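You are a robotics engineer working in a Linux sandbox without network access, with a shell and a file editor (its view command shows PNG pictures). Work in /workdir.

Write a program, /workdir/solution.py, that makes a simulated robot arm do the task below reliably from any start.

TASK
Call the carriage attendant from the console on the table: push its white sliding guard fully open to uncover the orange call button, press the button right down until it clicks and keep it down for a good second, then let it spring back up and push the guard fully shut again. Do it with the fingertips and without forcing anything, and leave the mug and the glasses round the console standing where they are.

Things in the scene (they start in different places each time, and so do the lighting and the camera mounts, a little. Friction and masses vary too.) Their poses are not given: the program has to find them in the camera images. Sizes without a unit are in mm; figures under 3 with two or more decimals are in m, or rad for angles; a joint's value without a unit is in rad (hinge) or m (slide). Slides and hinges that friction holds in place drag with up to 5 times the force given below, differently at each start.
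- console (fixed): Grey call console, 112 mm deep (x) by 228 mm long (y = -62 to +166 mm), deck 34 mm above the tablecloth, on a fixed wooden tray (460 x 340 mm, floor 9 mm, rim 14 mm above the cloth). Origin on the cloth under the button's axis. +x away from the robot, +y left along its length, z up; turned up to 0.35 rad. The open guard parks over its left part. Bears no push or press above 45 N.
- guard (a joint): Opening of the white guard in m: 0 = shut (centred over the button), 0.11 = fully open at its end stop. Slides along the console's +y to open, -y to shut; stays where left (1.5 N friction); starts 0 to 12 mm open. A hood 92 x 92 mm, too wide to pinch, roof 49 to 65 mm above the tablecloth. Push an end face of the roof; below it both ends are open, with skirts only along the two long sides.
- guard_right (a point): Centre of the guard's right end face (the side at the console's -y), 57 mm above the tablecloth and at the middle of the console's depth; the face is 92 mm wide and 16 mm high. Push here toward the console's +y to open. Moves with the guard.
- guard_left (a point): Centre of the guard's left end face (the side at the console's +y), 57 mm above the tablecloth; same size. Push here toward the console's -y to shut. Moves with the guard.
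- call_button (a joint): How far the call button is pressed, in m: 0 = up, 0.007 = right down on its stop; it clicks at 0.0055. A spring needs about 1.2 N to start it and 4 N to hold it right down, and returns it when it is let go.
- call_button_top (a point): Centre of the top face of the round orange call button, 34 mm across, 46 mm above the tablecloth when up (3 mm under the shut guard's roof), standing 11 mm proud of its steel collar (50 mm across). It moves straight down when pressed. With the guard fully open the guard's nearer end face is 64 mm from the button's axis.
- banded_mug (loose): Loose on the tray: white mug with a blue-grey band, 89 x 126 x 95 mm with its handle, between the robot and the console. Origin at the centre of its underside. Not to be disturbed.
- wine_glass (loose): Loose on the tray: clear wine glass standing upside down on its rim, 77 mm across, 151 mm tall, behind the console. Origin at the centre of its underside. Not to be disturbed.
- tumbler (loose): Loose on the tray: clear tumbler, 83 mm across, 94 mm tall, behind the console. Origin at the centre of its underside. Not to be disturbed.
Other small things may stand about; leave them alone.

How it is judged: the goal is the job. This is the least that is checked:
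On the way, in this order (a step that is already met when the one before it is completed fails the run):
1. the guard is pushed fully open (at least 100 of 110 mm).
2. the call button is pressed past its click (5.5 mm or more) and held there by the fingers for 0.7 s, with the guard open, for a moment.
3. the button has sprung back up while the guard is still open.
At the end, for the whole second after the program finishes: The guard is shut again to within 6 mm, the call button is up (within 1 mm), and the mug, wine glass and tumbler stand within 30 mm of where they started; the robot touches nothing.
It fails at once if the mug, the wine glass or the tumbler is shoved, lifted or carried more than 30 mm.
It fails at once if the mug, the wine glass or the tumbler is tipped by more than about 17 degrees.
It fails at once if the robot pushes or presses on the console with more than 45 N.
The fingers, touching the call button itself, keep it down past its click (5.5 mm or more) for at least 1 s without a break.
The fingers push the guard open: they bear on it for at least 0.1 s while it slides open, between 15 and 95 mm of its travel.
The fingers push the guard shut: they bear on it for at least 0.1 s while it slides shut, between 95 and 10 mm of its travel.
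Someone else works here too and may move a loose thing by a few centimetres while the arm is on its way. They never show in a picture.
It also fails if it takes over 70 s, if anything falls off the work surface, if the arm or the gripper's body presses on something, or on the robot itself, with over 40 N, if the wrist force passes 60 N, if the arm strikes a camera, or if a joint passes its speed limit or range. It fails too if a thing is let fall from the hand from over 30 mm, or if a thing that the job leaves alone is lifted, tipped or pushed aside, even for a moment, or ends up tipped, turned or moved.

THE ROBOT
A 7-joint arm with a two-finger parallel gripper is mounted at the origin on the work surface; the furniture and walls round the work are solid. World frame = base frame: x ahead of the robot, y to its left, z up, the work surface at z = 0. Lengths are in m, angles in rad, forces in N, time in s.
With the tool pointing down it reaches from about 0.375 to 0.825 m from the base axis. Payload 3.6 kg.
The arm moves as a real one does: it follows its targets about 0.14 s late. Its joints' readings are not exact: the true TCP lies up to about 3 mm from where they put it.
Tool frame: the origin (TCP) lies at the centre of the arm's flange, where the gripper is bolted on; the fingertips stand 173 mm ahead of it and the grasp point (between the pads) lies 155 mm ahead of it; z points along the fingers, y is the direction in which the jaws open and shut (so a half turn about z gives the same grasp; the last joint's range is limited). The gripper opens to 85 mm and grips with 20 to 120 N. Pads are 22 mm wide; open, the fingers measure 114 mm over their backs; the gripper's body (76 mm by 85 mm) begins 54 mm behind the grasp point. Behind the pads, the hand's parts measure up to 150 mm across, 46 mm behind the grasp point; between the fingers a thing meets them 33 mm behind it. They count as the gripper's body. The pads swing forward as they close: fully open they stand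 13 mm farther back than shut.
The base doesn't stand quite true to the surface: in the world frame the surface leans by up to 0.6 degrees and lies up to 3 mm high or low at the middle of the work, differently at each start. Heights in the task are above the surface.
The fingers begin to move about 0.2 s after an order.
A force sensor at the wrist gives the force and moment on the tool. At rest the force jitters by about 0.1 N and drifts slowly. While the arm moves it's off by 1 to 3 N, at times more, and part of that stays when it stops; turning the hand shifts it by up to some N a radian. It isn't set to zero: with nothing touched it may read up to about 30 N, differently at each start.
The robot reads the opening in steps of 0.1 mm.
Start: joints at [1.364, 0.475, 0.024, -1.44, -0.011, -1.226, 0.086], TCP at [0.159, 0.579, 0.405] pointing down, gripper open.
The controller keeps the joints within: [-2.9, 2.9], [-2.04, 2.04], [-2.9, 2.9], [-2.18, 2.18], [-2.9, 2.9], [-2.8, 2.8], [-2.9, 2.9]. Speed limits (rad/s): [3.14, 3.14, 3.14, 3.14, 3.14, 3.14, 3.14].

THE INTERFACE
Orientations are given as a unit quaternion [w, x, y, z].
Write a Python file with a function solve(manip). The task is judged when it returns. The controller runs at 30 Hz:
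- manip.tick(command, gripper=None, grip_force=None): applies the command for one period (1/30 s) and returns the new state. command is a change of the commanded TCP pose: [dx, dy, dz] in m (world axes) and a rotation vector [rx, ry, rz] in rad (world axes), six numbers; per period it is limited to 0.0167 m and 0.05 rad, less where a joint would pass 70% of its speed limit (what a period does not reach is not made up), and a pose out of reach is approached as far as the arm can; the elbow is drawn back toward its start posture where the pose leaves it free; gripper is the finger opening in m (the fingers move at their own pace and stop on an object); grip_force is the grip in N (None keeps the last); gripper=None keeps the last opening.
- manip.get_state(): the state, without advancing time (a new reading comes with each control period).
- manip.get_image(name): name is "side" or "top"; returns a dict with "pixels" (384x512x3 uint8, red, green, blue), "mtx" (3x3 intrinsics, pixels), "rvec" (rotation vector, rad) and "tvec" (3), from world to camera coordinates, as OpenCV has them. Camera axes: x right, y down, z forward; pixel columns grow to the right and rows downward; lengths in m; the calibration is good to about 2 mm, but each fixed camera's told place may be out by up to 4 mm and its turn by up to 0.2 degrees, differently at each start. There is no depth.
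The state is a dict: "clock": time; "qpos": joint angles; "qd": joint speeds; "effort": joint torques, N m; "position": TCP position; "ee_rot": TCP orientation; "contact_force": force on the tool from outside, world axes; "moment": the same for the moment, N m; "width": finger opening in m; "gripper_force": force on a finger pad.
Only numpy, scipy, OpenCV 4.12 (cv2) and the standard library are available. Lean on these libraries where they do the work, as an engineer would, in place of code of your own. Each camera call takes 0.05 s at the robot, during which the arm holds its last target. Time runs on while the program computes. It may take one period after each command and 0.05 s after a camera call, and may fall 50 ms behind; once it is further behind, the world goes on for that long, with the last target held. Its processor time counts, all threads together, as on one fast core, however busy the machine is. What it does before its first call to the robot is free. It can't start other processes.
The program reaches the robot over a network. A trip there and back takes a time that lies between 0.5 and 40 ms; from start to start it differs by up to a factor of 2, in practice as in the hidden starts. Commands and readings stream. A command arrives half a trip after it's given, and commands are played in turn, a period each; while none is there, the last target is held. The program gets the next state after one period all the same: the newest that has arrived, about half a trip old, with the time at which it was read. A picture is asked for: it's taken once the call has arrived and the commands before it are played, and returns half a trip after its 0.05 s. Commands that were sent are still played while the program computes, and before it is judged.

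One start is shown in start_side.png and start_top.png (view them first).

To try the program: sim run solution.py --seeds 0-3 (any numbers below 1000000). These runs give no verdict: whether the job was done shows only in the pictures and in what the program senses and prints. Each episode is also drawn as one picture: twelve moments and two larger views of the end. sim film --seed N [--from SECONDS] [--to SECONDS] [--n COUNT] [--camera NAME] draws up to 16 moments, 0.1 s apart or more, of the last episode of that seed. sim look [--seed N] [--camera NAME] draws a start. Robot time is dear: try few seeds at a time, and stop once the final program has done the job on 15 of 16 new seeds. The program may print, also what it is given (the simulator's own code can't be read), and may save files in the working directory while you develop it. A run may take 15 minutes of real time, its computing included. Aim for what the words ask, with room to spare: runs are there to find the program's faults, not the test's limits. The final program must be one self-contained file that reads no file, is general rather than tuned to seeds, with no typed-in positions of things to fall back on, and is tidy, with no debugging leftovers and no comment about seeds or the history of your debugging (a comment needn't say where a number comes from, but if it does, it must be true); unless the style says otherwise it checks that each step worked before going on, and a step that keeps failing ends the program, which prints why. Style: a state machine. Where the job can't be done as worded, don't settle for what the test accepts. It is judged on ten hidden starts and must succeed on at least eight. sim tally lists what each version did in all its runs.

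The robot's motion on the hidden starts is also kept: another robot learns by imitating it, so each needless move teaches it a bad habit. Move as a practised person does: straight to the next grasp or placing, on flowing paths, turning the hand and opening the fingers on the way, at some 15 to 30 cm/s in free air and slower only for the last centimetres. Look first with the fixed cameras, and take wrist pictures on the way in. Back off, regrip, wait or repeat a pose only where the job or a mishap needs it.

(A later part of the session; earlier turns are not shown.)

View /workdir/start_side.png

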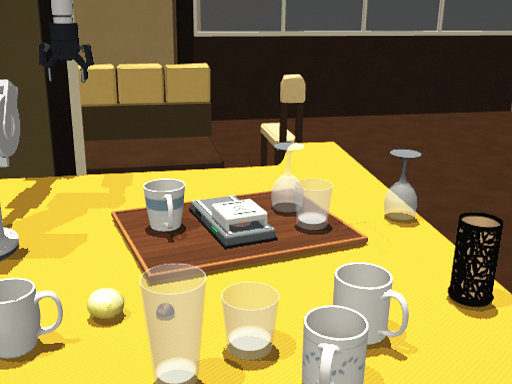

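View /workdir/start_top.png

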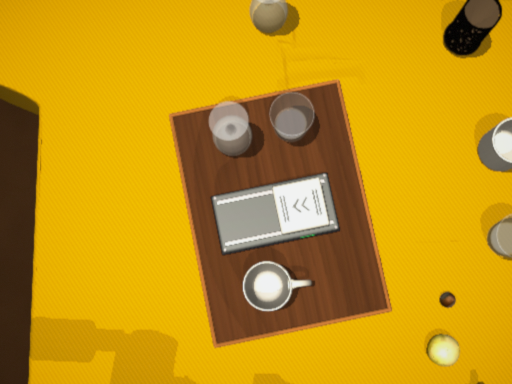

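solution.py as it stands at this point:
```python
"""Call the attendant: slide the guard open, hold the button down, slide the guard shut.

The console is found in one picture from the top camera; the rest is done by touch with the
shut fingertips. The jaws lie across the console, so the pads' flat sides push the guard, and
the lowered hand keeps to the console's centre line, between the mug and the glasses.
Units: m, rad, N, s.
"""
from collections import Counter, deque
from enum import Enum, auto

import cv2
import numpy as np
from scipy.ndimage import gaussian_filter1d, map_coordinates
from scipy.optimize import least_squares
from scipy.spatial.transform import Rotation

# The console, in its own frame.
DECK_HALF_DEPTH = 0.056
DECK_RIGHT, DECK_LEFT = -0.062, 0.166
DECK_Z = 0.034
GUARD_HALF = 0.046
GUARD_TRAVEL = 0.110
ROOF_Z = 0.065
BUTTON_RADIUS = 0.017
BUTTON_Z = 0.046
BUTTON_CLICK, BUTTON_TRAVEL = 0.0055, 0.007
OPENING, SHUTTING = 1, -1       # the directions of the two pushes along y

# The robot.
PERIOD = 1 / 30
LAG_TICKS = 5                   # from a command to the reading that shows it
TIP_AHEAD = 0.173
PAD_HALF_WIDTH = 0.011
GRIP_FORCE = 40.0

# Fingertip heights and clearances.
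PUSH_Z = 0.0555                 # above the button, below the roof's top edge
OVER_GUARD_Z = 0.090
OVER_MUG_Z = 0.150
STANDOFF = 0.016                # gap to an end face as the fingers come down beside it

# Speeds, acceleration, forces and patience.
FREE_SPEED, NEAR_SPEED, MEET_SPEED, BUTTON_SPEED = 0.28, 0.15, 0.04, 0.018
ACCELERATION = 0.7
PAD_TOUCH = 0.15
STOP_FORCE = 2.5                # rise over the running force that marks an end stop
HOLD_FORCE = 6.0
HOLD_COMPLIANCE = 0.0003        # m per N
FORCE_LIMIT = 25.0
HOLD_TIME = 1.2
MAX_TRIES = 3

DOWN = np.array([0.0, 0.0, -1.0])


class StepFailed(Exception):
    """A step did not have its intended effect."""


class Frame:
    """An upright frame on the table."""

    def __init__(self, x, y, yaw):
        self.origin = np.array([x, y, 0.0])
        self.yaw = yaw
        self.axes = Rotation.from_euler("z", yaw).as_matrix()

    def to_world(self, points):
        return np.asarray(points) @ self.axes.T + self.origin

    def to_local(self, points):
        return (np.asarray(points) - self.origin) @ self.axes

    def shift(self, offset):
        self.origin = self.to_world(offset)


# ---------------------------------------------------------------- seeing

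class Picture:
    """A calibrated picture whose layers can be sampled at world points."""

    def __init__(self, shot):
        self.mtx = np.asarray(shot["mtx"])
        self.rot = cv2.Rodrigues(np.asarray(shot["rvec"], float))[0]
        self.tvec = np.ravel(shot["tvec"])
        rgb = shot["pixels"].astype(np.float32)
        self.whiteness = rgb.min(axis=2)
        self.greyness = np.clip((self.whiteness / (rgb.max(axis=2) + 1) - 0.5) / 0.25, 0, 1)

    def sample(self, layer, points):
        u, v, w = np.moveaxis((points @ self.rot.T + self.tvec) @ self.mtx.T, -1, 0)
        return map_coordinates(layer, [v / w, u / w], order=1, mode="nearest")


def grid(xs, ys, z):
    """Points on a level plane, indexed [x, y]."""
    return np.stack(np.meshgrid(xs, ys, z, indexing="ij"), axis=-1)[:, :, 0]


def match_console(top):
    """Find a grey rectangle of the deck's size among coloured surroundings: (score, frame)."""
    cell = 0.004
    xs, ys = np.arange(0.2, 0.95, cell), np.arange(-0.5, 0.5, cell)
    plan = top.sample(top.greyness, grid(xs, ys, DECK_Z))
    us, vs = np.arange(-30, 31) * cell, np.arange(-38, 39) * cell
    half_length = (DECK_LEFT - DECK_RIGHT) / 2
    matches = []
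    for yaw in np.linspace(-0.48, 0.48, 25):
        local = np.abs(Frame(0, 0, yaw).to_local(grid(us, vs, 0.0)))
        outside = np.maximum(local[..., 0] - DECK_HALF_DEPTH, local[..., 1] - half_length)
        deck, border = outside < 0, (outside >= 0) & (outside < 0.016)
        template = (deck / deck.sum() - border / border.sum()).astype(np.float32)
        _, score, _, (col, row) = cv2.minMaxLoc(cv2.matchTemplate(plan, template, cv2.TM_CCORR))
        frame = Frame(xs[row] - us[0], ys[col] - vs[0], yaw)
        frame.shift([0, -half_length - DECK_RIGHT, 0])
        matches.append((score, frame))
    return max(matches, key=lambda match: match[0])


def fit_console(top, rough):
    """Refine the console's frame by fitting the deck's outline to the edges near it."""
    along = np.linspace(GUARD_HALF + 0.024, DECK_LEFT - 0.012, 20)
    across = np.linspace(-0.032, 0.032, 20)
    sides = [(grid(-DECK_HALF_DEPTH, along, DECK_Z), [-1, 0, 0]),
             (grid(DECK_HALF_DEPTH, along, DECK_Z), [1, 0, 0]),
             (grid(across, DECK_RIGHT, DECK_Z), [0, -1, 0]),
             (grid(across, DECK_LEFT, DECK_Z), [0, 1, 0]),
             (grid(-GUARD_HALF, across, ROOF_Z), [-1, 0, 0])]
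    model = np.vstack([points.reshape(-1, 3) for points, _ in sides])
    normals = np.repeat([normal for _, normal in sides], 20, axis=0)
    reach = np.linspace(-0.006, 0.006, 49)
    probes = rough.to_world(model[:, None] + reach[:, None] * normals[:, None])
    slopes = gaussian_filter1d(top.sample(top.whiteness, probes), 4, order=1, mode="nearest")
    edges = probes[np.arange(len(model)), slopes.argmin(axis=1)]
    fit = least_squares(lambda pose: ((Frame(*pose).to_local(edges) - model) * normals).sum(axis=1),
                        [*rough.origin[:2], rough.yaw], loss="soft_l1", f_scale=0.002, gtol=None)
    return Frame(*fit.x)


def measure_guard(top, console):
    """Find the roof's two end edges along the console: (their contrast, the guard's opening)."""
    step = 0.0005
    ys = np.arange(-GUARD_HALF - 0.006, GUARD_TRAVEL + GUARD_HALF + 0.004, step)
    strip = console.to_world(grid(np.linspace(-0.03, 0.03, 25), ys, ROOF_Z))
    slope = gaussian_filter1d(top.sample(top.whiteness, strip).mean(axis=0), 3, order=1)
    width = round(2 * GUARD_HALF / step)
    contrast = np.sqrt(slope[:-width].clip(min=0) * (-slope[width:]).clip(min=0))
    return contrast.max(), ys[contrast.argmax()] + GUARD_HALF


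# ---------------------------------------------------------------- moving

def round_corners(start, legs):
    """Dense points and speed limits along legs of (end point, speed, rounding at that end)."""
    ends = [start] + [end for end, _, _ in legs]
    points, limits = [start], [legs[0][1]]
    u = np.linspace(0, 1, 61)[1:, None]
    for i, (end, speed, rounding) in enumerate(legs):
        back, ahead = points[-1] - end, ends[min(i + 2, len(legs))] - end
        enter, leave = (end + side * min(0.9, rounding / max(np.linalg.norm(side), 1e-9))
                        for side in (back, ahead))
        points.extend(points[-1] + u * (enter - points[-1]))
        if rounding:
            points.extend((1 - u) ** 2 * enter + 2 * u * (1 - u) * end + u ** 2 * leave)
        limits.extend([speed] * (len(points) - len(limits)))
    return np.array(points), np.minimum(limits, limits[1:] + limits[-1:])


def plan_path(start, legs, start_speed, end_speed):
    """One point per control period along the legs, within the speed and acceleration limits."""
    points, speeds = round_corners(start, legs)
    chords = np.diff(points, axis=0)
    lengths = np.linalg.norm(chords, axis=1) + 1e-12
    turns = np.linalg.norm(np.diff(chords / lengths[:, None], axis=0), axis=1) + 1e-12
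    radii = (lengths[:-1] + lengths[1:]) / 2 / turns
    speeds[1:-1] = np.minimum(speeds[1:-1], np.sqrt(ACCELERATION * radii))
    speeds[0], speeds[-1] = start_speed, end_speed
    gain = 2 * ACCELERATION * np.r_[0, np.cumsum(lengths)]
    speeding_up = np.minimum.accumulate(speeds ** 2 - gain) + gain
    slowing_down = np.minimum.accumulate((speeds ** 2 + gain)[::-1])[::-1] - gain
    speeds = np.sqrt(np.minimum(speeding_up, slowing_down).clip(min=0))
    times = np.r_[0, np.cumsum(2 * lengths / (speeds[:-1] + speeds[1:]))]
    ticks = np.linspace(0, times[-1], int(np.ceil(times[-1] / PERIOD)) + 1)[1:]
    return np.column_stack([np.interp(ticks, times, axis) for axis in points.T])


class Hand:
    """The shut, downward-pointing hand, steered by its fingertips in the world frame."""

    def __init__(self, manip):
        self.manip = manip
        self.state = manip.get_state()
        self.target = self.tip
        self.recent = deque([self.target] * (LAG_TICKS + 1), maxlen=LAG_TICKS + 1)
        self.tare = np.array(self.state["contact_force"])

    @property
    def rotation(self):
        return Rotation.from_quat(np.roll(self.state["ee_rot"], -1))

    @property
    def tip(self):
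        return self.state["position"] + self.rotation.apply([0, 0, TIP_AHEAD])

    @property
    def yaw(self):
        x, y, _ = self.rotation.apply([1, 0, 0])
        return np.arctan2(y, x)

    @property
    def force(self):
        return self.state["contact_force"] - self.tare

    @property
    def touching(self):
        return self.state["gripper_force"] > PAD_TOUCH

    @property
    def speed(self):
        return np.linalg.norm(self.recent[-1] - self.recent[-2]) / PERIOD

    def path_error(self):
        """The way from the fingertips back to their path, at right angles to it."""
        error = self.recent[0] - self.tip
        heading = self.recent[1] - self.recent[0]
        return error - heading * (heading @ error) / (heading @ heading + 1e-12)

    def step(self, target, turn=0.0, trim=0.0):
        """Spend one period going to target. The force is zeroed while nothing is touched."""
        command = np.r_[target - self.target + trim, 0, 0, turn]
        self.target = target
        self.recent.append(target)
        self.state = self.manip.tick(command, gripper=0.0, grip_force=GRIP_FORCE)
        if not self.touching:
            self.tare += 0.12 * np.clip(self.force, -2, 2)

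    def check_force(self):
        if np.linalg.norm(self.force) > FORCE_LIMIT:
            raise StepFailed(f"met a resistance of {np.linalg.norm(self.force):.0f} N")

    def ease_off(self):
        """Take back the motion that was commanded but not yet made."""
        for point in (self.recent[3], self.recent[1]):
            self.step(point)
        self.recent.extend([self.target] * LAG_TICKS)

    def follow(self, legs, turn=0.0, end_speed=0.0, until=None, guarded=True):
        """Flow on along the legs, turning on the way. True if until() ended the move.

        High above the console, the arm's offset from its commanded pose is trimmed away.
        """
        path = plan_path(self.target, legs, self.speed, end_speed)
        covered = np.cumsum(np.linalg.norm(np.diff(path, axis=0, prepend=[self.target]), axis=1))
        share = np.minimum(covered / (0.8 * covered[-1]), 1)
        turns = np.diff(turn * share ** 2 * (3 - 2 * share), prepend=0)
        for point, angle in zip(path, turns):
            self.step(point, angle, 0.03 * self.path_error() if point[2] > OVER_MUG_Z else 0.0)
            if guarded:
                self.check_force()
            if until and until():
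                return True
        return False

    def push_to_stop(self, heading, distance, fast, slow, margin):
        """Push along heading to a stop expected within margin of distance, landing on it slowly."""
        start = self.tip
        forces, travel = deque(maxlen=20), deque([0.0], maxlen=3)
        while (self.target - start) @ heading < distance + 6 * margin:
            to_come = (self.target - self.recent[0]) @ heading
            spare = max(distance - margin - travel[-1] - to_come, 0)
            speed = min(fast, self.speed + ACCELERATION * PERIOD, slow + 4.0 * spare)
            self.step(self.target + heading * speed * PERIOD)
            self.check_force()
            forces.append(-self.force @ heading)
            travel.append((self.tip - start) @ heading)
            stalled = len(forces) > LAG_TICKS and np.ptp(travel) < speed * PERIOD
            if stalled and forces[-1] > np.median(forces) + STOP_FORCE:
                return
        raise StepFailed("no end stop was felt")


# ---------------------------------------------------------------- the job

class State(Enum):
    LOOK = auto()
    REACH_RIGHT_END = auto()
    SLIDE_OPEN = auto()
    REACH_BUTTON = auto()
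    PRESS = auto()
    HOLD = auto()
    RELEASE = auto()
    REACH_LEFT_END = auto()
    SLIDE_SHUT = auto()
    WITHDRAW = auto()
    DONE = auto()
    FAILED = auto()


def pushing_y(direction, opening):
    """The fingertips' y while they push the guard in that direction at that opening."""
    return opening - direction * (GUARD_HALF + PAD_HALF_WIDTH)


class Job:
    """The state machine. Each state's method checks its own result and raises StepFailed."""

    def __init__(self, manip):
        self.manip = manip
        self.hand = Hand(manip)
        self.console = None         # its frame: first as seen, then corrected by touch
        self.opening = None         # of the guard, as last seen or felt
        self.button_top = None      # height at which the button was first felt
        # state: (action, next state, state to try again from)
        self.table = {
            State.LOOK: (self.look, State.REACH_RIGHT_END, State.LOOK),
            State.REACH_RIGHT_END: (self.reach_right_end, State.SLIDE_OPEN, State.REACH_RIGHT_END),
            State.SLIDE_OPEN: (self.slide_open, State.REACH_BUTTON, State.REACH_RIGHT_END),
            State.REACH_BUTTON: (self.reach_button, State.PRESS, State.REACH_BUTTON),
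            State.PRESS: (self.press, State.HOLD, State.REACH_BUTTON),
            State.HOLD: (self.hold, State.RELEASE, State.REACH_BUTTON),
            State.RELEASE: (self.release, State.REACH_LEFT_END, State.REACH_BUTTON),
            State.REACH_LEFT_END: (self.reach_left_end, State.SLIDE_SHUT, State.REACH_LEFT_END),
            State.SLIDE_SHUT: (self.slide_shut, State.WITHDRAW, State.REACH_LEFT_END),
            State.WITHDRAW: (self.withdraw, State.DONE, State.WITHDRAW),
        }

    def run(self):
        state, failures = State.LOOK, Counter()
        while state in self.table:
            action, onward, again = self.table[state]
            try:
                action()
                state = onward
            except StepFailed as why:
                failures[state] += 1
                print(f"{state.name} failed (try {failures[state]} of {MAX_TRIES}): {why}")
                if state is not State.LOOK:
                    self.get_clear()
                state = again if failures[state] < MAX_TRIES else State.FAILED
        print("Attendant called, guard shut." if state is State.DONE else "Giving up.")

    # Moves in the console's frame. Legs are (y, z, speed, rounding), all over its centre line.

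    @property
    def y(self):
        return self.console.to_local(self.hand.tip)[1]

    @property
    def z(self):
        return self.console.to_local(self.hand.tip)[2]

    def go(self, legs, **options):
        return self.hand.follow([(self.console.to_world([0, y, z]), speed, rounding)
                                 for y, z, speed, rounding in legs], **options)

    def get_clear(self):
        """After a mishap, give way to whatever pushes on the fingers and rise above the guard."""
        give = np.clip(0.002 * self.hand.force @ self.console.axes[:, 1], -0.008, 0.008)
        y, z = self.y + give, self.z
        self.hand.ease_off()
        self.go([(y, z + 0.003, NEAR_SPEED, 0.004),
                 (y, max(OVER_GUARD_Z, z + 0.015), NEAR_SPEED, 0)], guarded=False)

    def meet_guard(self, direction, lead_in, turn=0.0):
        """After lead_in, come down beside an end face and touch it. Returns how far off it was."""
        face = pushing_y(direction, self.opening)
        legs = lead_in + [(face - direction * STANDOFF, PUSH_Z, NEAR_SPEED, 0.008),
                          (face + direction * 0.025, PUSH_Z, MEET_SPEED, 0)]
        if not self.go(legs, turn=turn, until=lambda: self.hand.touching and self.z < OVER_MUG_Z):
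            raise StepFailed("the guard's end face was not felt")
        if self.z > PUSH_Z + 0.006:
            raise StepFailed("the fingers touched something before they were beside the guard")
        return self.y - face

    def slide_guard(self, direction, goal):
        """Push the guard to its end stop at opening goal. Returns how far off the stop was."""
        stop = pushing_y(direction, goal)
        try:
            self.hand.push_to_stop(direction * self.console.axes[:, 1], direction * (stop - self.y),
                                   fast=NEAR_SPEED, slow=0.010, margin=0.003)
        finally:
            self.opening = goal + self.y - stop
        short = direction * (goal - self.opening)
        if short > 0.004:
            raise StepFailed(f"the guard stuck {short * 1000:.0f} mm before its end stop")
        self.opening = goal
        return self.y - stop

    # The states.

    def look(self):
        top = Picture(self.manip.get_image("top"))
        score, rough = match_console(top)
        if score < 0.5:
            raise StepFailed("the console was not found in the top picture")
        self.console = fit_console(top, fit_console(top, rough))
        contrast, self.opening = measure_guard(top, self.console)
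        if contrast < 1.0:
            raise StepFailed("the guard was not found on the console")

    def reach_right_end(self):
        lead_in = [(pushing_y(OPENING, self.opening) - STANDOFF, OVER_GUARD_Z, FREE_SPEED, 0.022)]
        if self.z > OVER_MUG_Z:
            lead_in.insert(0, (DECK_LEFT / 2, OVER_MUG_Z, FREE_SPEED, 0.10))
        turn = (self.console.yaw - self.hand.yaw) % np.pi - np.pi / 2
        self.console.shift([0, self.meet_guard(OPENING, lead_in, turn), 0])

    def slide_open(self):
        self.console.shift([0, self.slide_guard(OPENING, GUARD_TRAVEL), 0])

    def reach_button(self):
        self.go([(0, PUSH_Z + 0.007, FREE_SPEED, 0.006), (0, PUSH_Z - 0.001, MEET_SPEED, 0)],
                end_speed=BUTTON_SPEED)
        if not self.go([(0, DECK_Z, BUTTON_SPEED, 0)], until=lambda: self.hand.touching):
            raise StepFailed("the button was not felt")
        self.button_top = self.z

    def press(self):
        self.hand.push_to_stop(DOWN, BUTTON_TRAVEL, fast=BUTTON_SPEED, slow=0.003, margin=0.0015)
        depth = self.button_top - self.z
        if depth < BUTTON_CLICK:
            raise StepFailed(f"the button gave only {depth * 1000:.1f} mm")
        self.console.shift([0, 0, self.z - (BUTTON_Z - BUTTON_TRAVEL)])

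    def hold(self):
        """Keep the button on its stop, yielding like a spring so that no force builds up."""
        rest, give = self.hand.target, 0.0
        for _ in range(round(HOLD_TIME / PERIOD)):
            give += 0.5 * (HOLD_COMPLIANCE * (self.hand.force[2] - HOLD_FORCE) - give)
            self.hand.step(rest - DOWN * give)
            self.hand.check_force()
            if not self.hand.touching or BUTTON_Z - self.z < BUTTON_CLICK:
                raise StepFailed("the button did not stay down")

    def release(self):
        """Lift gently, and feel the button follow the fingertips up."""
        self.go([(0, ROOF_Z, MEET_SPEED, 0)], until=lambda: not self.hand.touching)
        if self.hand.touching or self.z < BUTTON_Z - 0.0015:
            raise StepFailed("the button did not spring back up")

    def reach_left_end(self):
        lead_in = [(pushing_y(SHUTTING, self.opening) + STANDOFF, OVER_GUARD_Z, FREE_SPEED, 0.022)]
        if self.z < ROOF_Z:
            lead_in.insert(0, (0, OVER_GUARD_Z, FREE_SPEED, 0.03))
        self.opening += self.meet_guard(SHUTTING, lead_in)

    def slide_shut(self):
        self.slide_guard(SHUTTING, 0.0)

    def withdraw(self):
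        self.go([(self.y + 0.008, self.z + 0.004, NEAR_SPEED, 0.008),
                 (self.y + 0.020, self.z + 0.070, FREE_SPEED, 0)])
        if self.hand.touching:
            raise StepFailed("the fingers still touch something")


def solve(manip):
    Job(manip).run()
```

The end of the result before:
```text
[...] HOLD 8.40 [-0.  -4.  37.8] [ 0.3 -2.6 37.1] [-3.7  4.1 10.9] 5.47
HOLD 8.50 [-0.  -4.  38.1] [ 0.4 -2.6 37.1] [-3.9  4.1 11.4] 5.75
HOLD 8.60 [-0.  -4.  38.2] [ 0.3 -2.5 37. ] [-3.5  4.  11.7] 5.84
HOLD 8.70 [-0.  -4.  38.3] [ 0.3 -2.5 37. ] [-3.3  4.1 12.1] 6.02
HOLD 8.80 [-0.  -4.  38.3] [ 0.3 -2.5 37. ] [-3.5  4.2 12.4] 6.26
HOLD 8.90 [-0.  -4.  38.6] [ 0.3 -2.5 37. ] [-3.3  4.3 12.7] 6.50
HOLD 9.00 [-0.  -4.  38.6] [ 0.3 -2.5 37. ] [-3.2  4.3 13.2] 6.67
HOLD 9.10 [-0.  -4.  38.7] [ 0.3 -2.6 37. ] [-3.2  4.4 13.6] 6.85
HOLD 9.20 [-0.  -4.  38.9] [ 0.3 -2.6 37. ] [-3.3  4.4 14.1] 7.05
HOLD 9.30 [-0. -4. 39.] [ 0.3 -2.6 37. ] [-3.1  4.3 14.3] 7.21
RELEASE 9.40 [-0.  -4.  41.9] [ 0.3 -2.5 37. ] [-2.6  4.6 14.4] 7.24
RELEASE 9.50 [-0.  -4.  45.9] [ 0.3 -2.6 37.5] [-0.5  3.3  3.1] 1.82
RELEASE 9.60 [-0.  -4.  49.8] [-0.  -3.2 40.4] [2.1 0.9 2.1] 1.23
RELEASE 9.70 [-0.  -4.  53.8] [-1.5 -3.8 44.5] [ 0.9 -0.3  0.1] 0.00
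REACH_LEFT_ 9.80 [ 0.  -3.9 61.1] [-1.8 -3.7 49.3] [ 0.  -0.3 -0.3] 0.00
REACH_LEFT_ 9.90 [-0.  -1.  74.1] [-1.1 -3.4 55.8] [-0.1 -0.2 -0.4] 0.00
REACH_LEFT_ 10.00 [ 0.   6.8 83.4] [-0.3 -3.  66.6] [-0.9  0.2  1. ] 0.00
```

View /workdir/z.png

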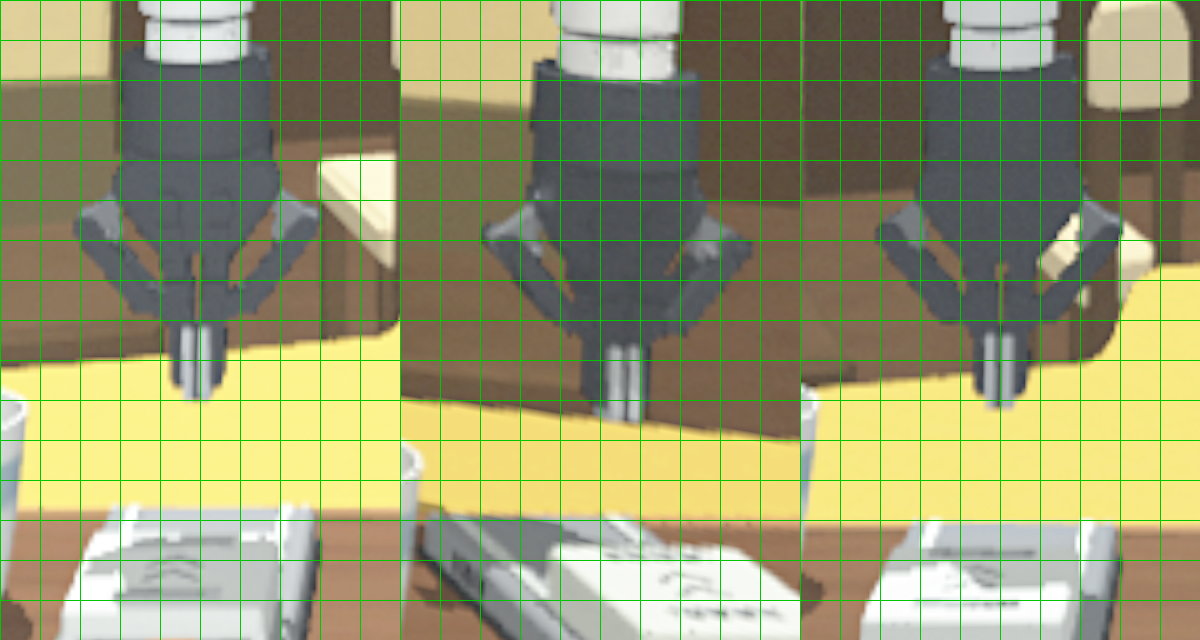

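```bash
cd /workdir; cat > edit.py <<'E'
s=open('solution.py').read()
def rep(a,b):
    global s
    assert a in s,a
    s=s.replace(a,b)
rep("PUSH_Z = 0.0555 ","PUSH_Z = 0.055  ")
rep("0.0003        # m per N","0.0005        # m per N")
rep("distance + 6 * margin","distance + OVERTRAVEL")
rep("# Speeds, acceleration","# Speeds, acceleration")
rep("come down beside it\n","come down beside it\nOVERTRAVEL = 0.025              # how far past its expected place a contact is sought\n")
rep("face + direction * 0.025, PUSH_Z, MEET_SPEED","face + direction * OVERTRAVEL, PUSH_Z, speed")
rep("        face = pushing_y(direction, self.opening)\n","""        face = pushing_y(direction, self.opening)
        room = GUARD_TRAVEL - self.opening if direction == OPENING else self.opening
        speed = MEET_SPEED if room > 0.015 else STOP_SPEED
""")
rep("FREE_SPEED, NEAR_SPEED, MEET_SPEED, BUTTON_SPEED = 0.28, 0.15, 0.04, 0.018\n","FREE_SPEED, NEAR_SPEED = 0.28, 0.15\nMEET_SPEED, BUTTON_SPEED, STOP_SPEED = 0.04, 0.018, 0.010\n")
rep("slow=0.010, margin=0.003","slow=STOP_SPEED, margin=0.002")
rep("margin=0.0015","margin=0.0012")
rep("len(forces) > LAG_TICKS and np.ptp(travel) < speed * PERIOD","len(forces) > 2 * LAG_TICKS and np.ptp(travel) < slow * PERIOD")
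open('solution.py','w').write(s)
E
python3 edit.py; rm data/run_*; cat solution.py dev_tail.py > dev.py; sim run dev.py --seeds 3-6
(cat dev.py; cat <<'E'
def tweak(j):
    def once(a):
        n=[0]
        def f():
            a(); n[0]+=1
            if n[0]==1: raise StepFailed('injected')
        return f
    j.table={k:((once(v[0]) if k.name in('REACH_RIGHT_END','SLIDE_OPEN','PRESS','REACH_LEFT_END','SLIDE_SHUT') else v[0]),)+v[1:] for k,v in j.table.items()}
E
) > fault.py; sim run fault.py --seeds 7
```

```text
seed 3: ran (15.22 s)
  peaks (forces smoothed over 0.04 s; joint_speed as a share of its limit): {'wrist_N': 12.39, 'joint_speed': 0.29}
  printed:
    REACH_RIGHT_END t=4.1 [ -0.3 -51.3  53.3] Fmax 3.5 med 0.9 touch y -51.3..-51.3 z 53.3..53.3
    SLIDE_OPEN      t=5.6 [ 0.5 55.  55.4] Fmax 7.7 med 5.1 touch y -51.0..55.0 z 53.5..55.4
    REACH_BUTTON    t=7.1 [ 0.4  3.3 42.1] Fmax 9.2 med 0.8 touch y 3.3..55.0 z 42.1..55.5
    PRESS           t=8.1 [ 0.5  3.3 35.1] Fmax 7.3 med 3.2 touch y 3.3..3.3 z 35.1..41.6
    HOLD            t=9.3 [ 0.4  3.3 35.1] Fmax 12.5 med 10.4 touch y 3.3..3.3 z 35.0..35.1
    RELEASE         t=9.7 [-2.8  4.  43. ] Fmax 10.5 med 4.5 touch y 3.3..3.9 z 35.1..41.6
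    REACH_LEFT_END  t=11.5 [  0.6 168.6  51.4] Fmax 3.2 med 0.8 touch y 168.6..168.6 z 51.4..51.4
    SLIDE_SHUT      t=13.0 [-0.8 58.7 51.4] Fmax 8.4 med 4.5 touch y 58.7..167.6 z 50.0..51.7
    WITHDRAW        t=13.8 [  1.6  79.8 111.4] Fmax 11.8 med 1.2 touch y 58.6..58.8 z 51.4..51.4
    Attendant called, guard shut.
    run_4896_-877 yaw 0.07 open 3.5
seed 4: ran (14.97 s)
  peaks (forces smoothed over 0.04 s; joint_speed as a share of its limit): {'wrist_N': 12.52, 'joint_speed': 0.19}
  printed:
    REACH_RIGHT_END t=4.1 [  2.7 -46.3  54.3] Fmax 2.3 med 0.9 touch y -46.3..-46.3 z 54.3..54.3
    SLIDE_OPEN      t=5.7 [ 3.2 52.2 54. ] Fmax 8.2 med 5.8 touch y -46.3..52.2 z 54.0..54.4
    REACH_BUTTON    t=6.8 [ 3.4 -0.5 48.5] Fmax 10.4 med 1.2 touch y -0.5..52.2 z 48.5..54.0
    PRESS           t=7.7 [ 3.3 -0.6 41.6] Fmax 6.6 med 3.6 touch y -0.6..-0.5 z 41.6..47.9
    HOLD            t=8.9 [ 3.3 -0.6 41.4] Fmax 12.5 med 10.9 touch y -0.6..-0.6 z 41.4..41.6
    RELEASE         t=9.3 [ 1.3 -1.1 49.2] Fmax 12.6 med 3.7 touch y -1.1..-0.6 z 41.4..47.7
    REACH_LEFT_END  t=11.1 [  2.6 165.9  54.2] Fmax 6.3 med 0.8 touch y 165.9..165.9 z 54.2..54.2
    SLIDE_SHUT      t=12.7 [ 1.9 55.9 55. ] Fmax 8.9 med 6.4 touch y 55.9..165.5 z 54.3..55.0
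    WITHDRAW        t=13.5 [  3.5  71.8 114.7] Fmax 10.4 med 1.1 touch y 55.9..56.0 z 55.0..55.1
    Attendant called, guard shut.
    run_5704_-424 yaw -0.29 open 12.0
seed 5: ran (14.91 s)
  peaks (forces smoothed over 0.04 s; joint_speed as a share of its limit): {'wrist_N': 12.5, 'joint_speed': 0.21}
  printed:
    REACH_RIGHT_END t=3.9 [  0.6 -53.4  55.1] Fmax 3.7 med 1.0 touch y -53.4..-53.4 z 55.1..55.1
    SLIDE_OPEN      t=5.5 [ 0.4 51.7 54.6] Fmax 7.8 med 6.2 touch y -52.9..51.7 z 54.4..55.2
    REACH_BUTTON    t=6.9 [ 0.6  0.5 44. ] Fmax 9.0 med 0.8 touch y 0.5..51.8 z 44.0..54.6
    PRESS           t=7.7 [ 0.7  0.1 37.4] Fmax 7.7 med 4.8 touch y 0.1..0.5 z 37.4..43.4
    HOLD            t=8.9 [ 0.7  0.1 37.3] Fmax 12.6 med 11.5 touch y 0.1..0.1 z 37.3..37.4
    RELEASE         t=9.3 [-0.8 -1.4 44.8] Fmax 12.9 med 5.5 touch y -1.3..0.1 z 37.3..43.3
    REACH_LEFT_END  t=11.2 [ -0.  165.5  50.5] Fmax 3.6 med 0.9 touch y 165.5..165.5 z 50.5..50.5
    SLIDE_SHUT      t=12.7 [ 0.3 55.4 53.1] Fmax 8.7 med 6.5 touch y 55.4..165.1 z 50.6..53.1
    WITHDRAW        t=13.5 [  1.   73.  114.5] Fmax 10.3 med 1.3 touch y 55.3..55.6 z 53.1..53.9
    Attendant called, guard shut.
    run_5595_8 yaw -0.15 open 4.5
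seed 6: ran (14.85 s)
  peaks (forces smoothed over 0.04 s; joint_speed as a share of its limit): {'wrist_N': 13.44, 'joint_speed': 0.24}
  printed:
    REACH_RIGHT_END t=4.1 [  2.4 -56.4  52.9] Fmax 2.5 med 0.9 touch y -56.4..-56.4 z 52.9..52.9
    SLIDE_OPEN      t=5.7 [ 2.6 52.8 53.8] Fmax 6.0 med 3.2 touch y -55.4..52.8 z 52.1..53.8
    REACH_BUTTON    t=6.8 [ 3.   1.3 47.9] Fmax 8.2 med 1.1 touch y 1.3..52.8 z 47.9..53.9
    PRESS           t=7.6 [ 2.8 -0.8 41. ] Fmax 8.0 med 4.9 touch y -0.8..1.3 z 41.0..47.2
    HOLD            t=8.8 [ 2.8 -0.8 40.9] Fmax 13.8 med 11.5 touch y -0.8..-0.8 z 40.8..41.0
    RELEASE         t=9.2 [-0.2 -2.1 48.6] Fmax 11.6 med 5.0 touch y -2.0..-0.8 z 40.9..47.2
    REACH_LEFT_END  t=11.1 [  2.6 165.8  54.7] Fmax 3.8 med 0.8 touch y 165.8..165.8 z 54.7..54.7
    SLIDE_SHUT      t=12.7 [ 2.5 56.5 55.8] Fmax 6.1 med 3.2 touch y 56.5..164.8 z 53.8..55.8
    WITHDRAW        t=13.4 [  2.   74.9 113.6] Fmax 8.3 med 1.3 touch y 56.5..56.6 z 55.8..56.0
    Attendant called, guard shut.
    run_5360_-699 yaw -0.08 open 0.0
seed 3 drawn, picture: /workdir/pics/film_20_3.png
seed 4 drawn, picture: /workdir/pics/film_20_4.png
seed 5 drawn, picture: /workdir/pics/film_20_5.png
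seed 6 drawn, picture: /workdir/pics/film_20_6.png
4 run
seed 7: ran (25.33 s)
  peaks (forces smoothed over 0.04 s; joint_speed as a share of its limit): {'wrist_N': 12.0, 'joint_speed': 0.21}
  printed:
    REACH_RIGHT_END t=3.8 [ -0.2 -47.6  54.4] Fmax 3.0 med 1.0 touch y -47.6..-47.6 z 54.4..54.4
    REACH_RIGHT_END failed (try 1 of 3): injected
    REACH_RIGHT_END t=5.3 [ -0.3 -46.3  54.4] Fmax 2.9 med 0.9 touch y -46.3..-46.3 z 54.4..54.4
    SLIDE_OPEN      t=6.6 [-0.1 50.4 54.3] Fmax 9.5 med 6.5 touch y -45.4..50.4 z 53.9..54.4
    SLIDE_OPEN failed (try 1 of 3): injected
    REACH_RIGHT_END t=8.8 [ 0.2 50.3 54.2] Fmax 2.3 med 0.5 touch y 50.3..50.3 z 54.2..54.2
    SLIDE_OPEN      t=9.1 [ 0.2 50.4 54.2] Fmax 3.8 med 0.8 touch y 50.3..50.4 z 54.2..54.2
    REACH_BUTTON    t=10.4 [ 0.2 -1.9 46.3] Fmax 6.8 med 0.6 touch y -1.9..50.4 z 46.3..54.2
    PRESS           t=11.2 [ 0.3 -2.2 39.7] Fmax 8.5 med 4.9 touch y -2.2..-1.9 z 39.7..45.7
    PRESS failed (try 1 of 3): injected
    REACH_BUTTON    t=12.9 [ 0.6 -3.4 46.7] Fmax 2.9 med 0.6 touch y -3.4..-3.4 z 46.7..46.7
    PRESS           t=13.9 [ 0.5 -2.7 39.7] Fmax 6.8 med 3.6 touch y -2.9..-2.7 z 39.7..46.2
    HOLD            t=15.1 [ 0.5 -2.7 39.6] Fmax 8.5 med 8.3 touch y -2.7..-2.7 z 39.6..39.7
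    RELEASE         t=15.6 [-2.3 -2.9 47.9] Fmax 8.4 med 5.3 touch y -3.1..-2.7 z 39.6..46.4
    REACH_LEFT_END  t=17.4 [ -0.4 164.   52.4] Fmax 4.9 med 0.8 touch y 164.0..164.0 z 52.4..52.4
    REACH_LEFT_END failed (try 1 of 3): injected
    REACH_LEFT_END  t=19.1 [ -0.3 160.6  52.6] Fmax 4.8 med 0.9 touch y 160.6..160.6 z 52.6..52.6
    SLIDE_SHUT      t=20.6 [-0.1 54.1 54.9] Fmax 8.9 med 7.0 touch y 54.1..160.1 z 52.7..54.9
    SLIDE_SHUT failed (try 1 of 3): injected
    REACH_LEFT_END  t=22.8 [-0.1 54.3 53.7] Fmax 2.6 med 0.4 touch y 54.3..54.3 z 53.7..53.7
    SLIDE_SHUT      t=23.1 [-0.1 54.1 53.8] Fmax 10.7 med 6.3 touch y 54.1..54.3 z 53.6..53.8
    WITHDRAW        t=23.9 [  0.8  70.9 112.6] Fmax 12.4 med 1.1 touch y 54.0..54.3 z 53.8..53.9
    Attendant called, guard shut.
    run_5443_150 yaw -0.19 open 11.5
seed 7 drawn, picture: /workdir/pics/film_21_7.png
1 run
```

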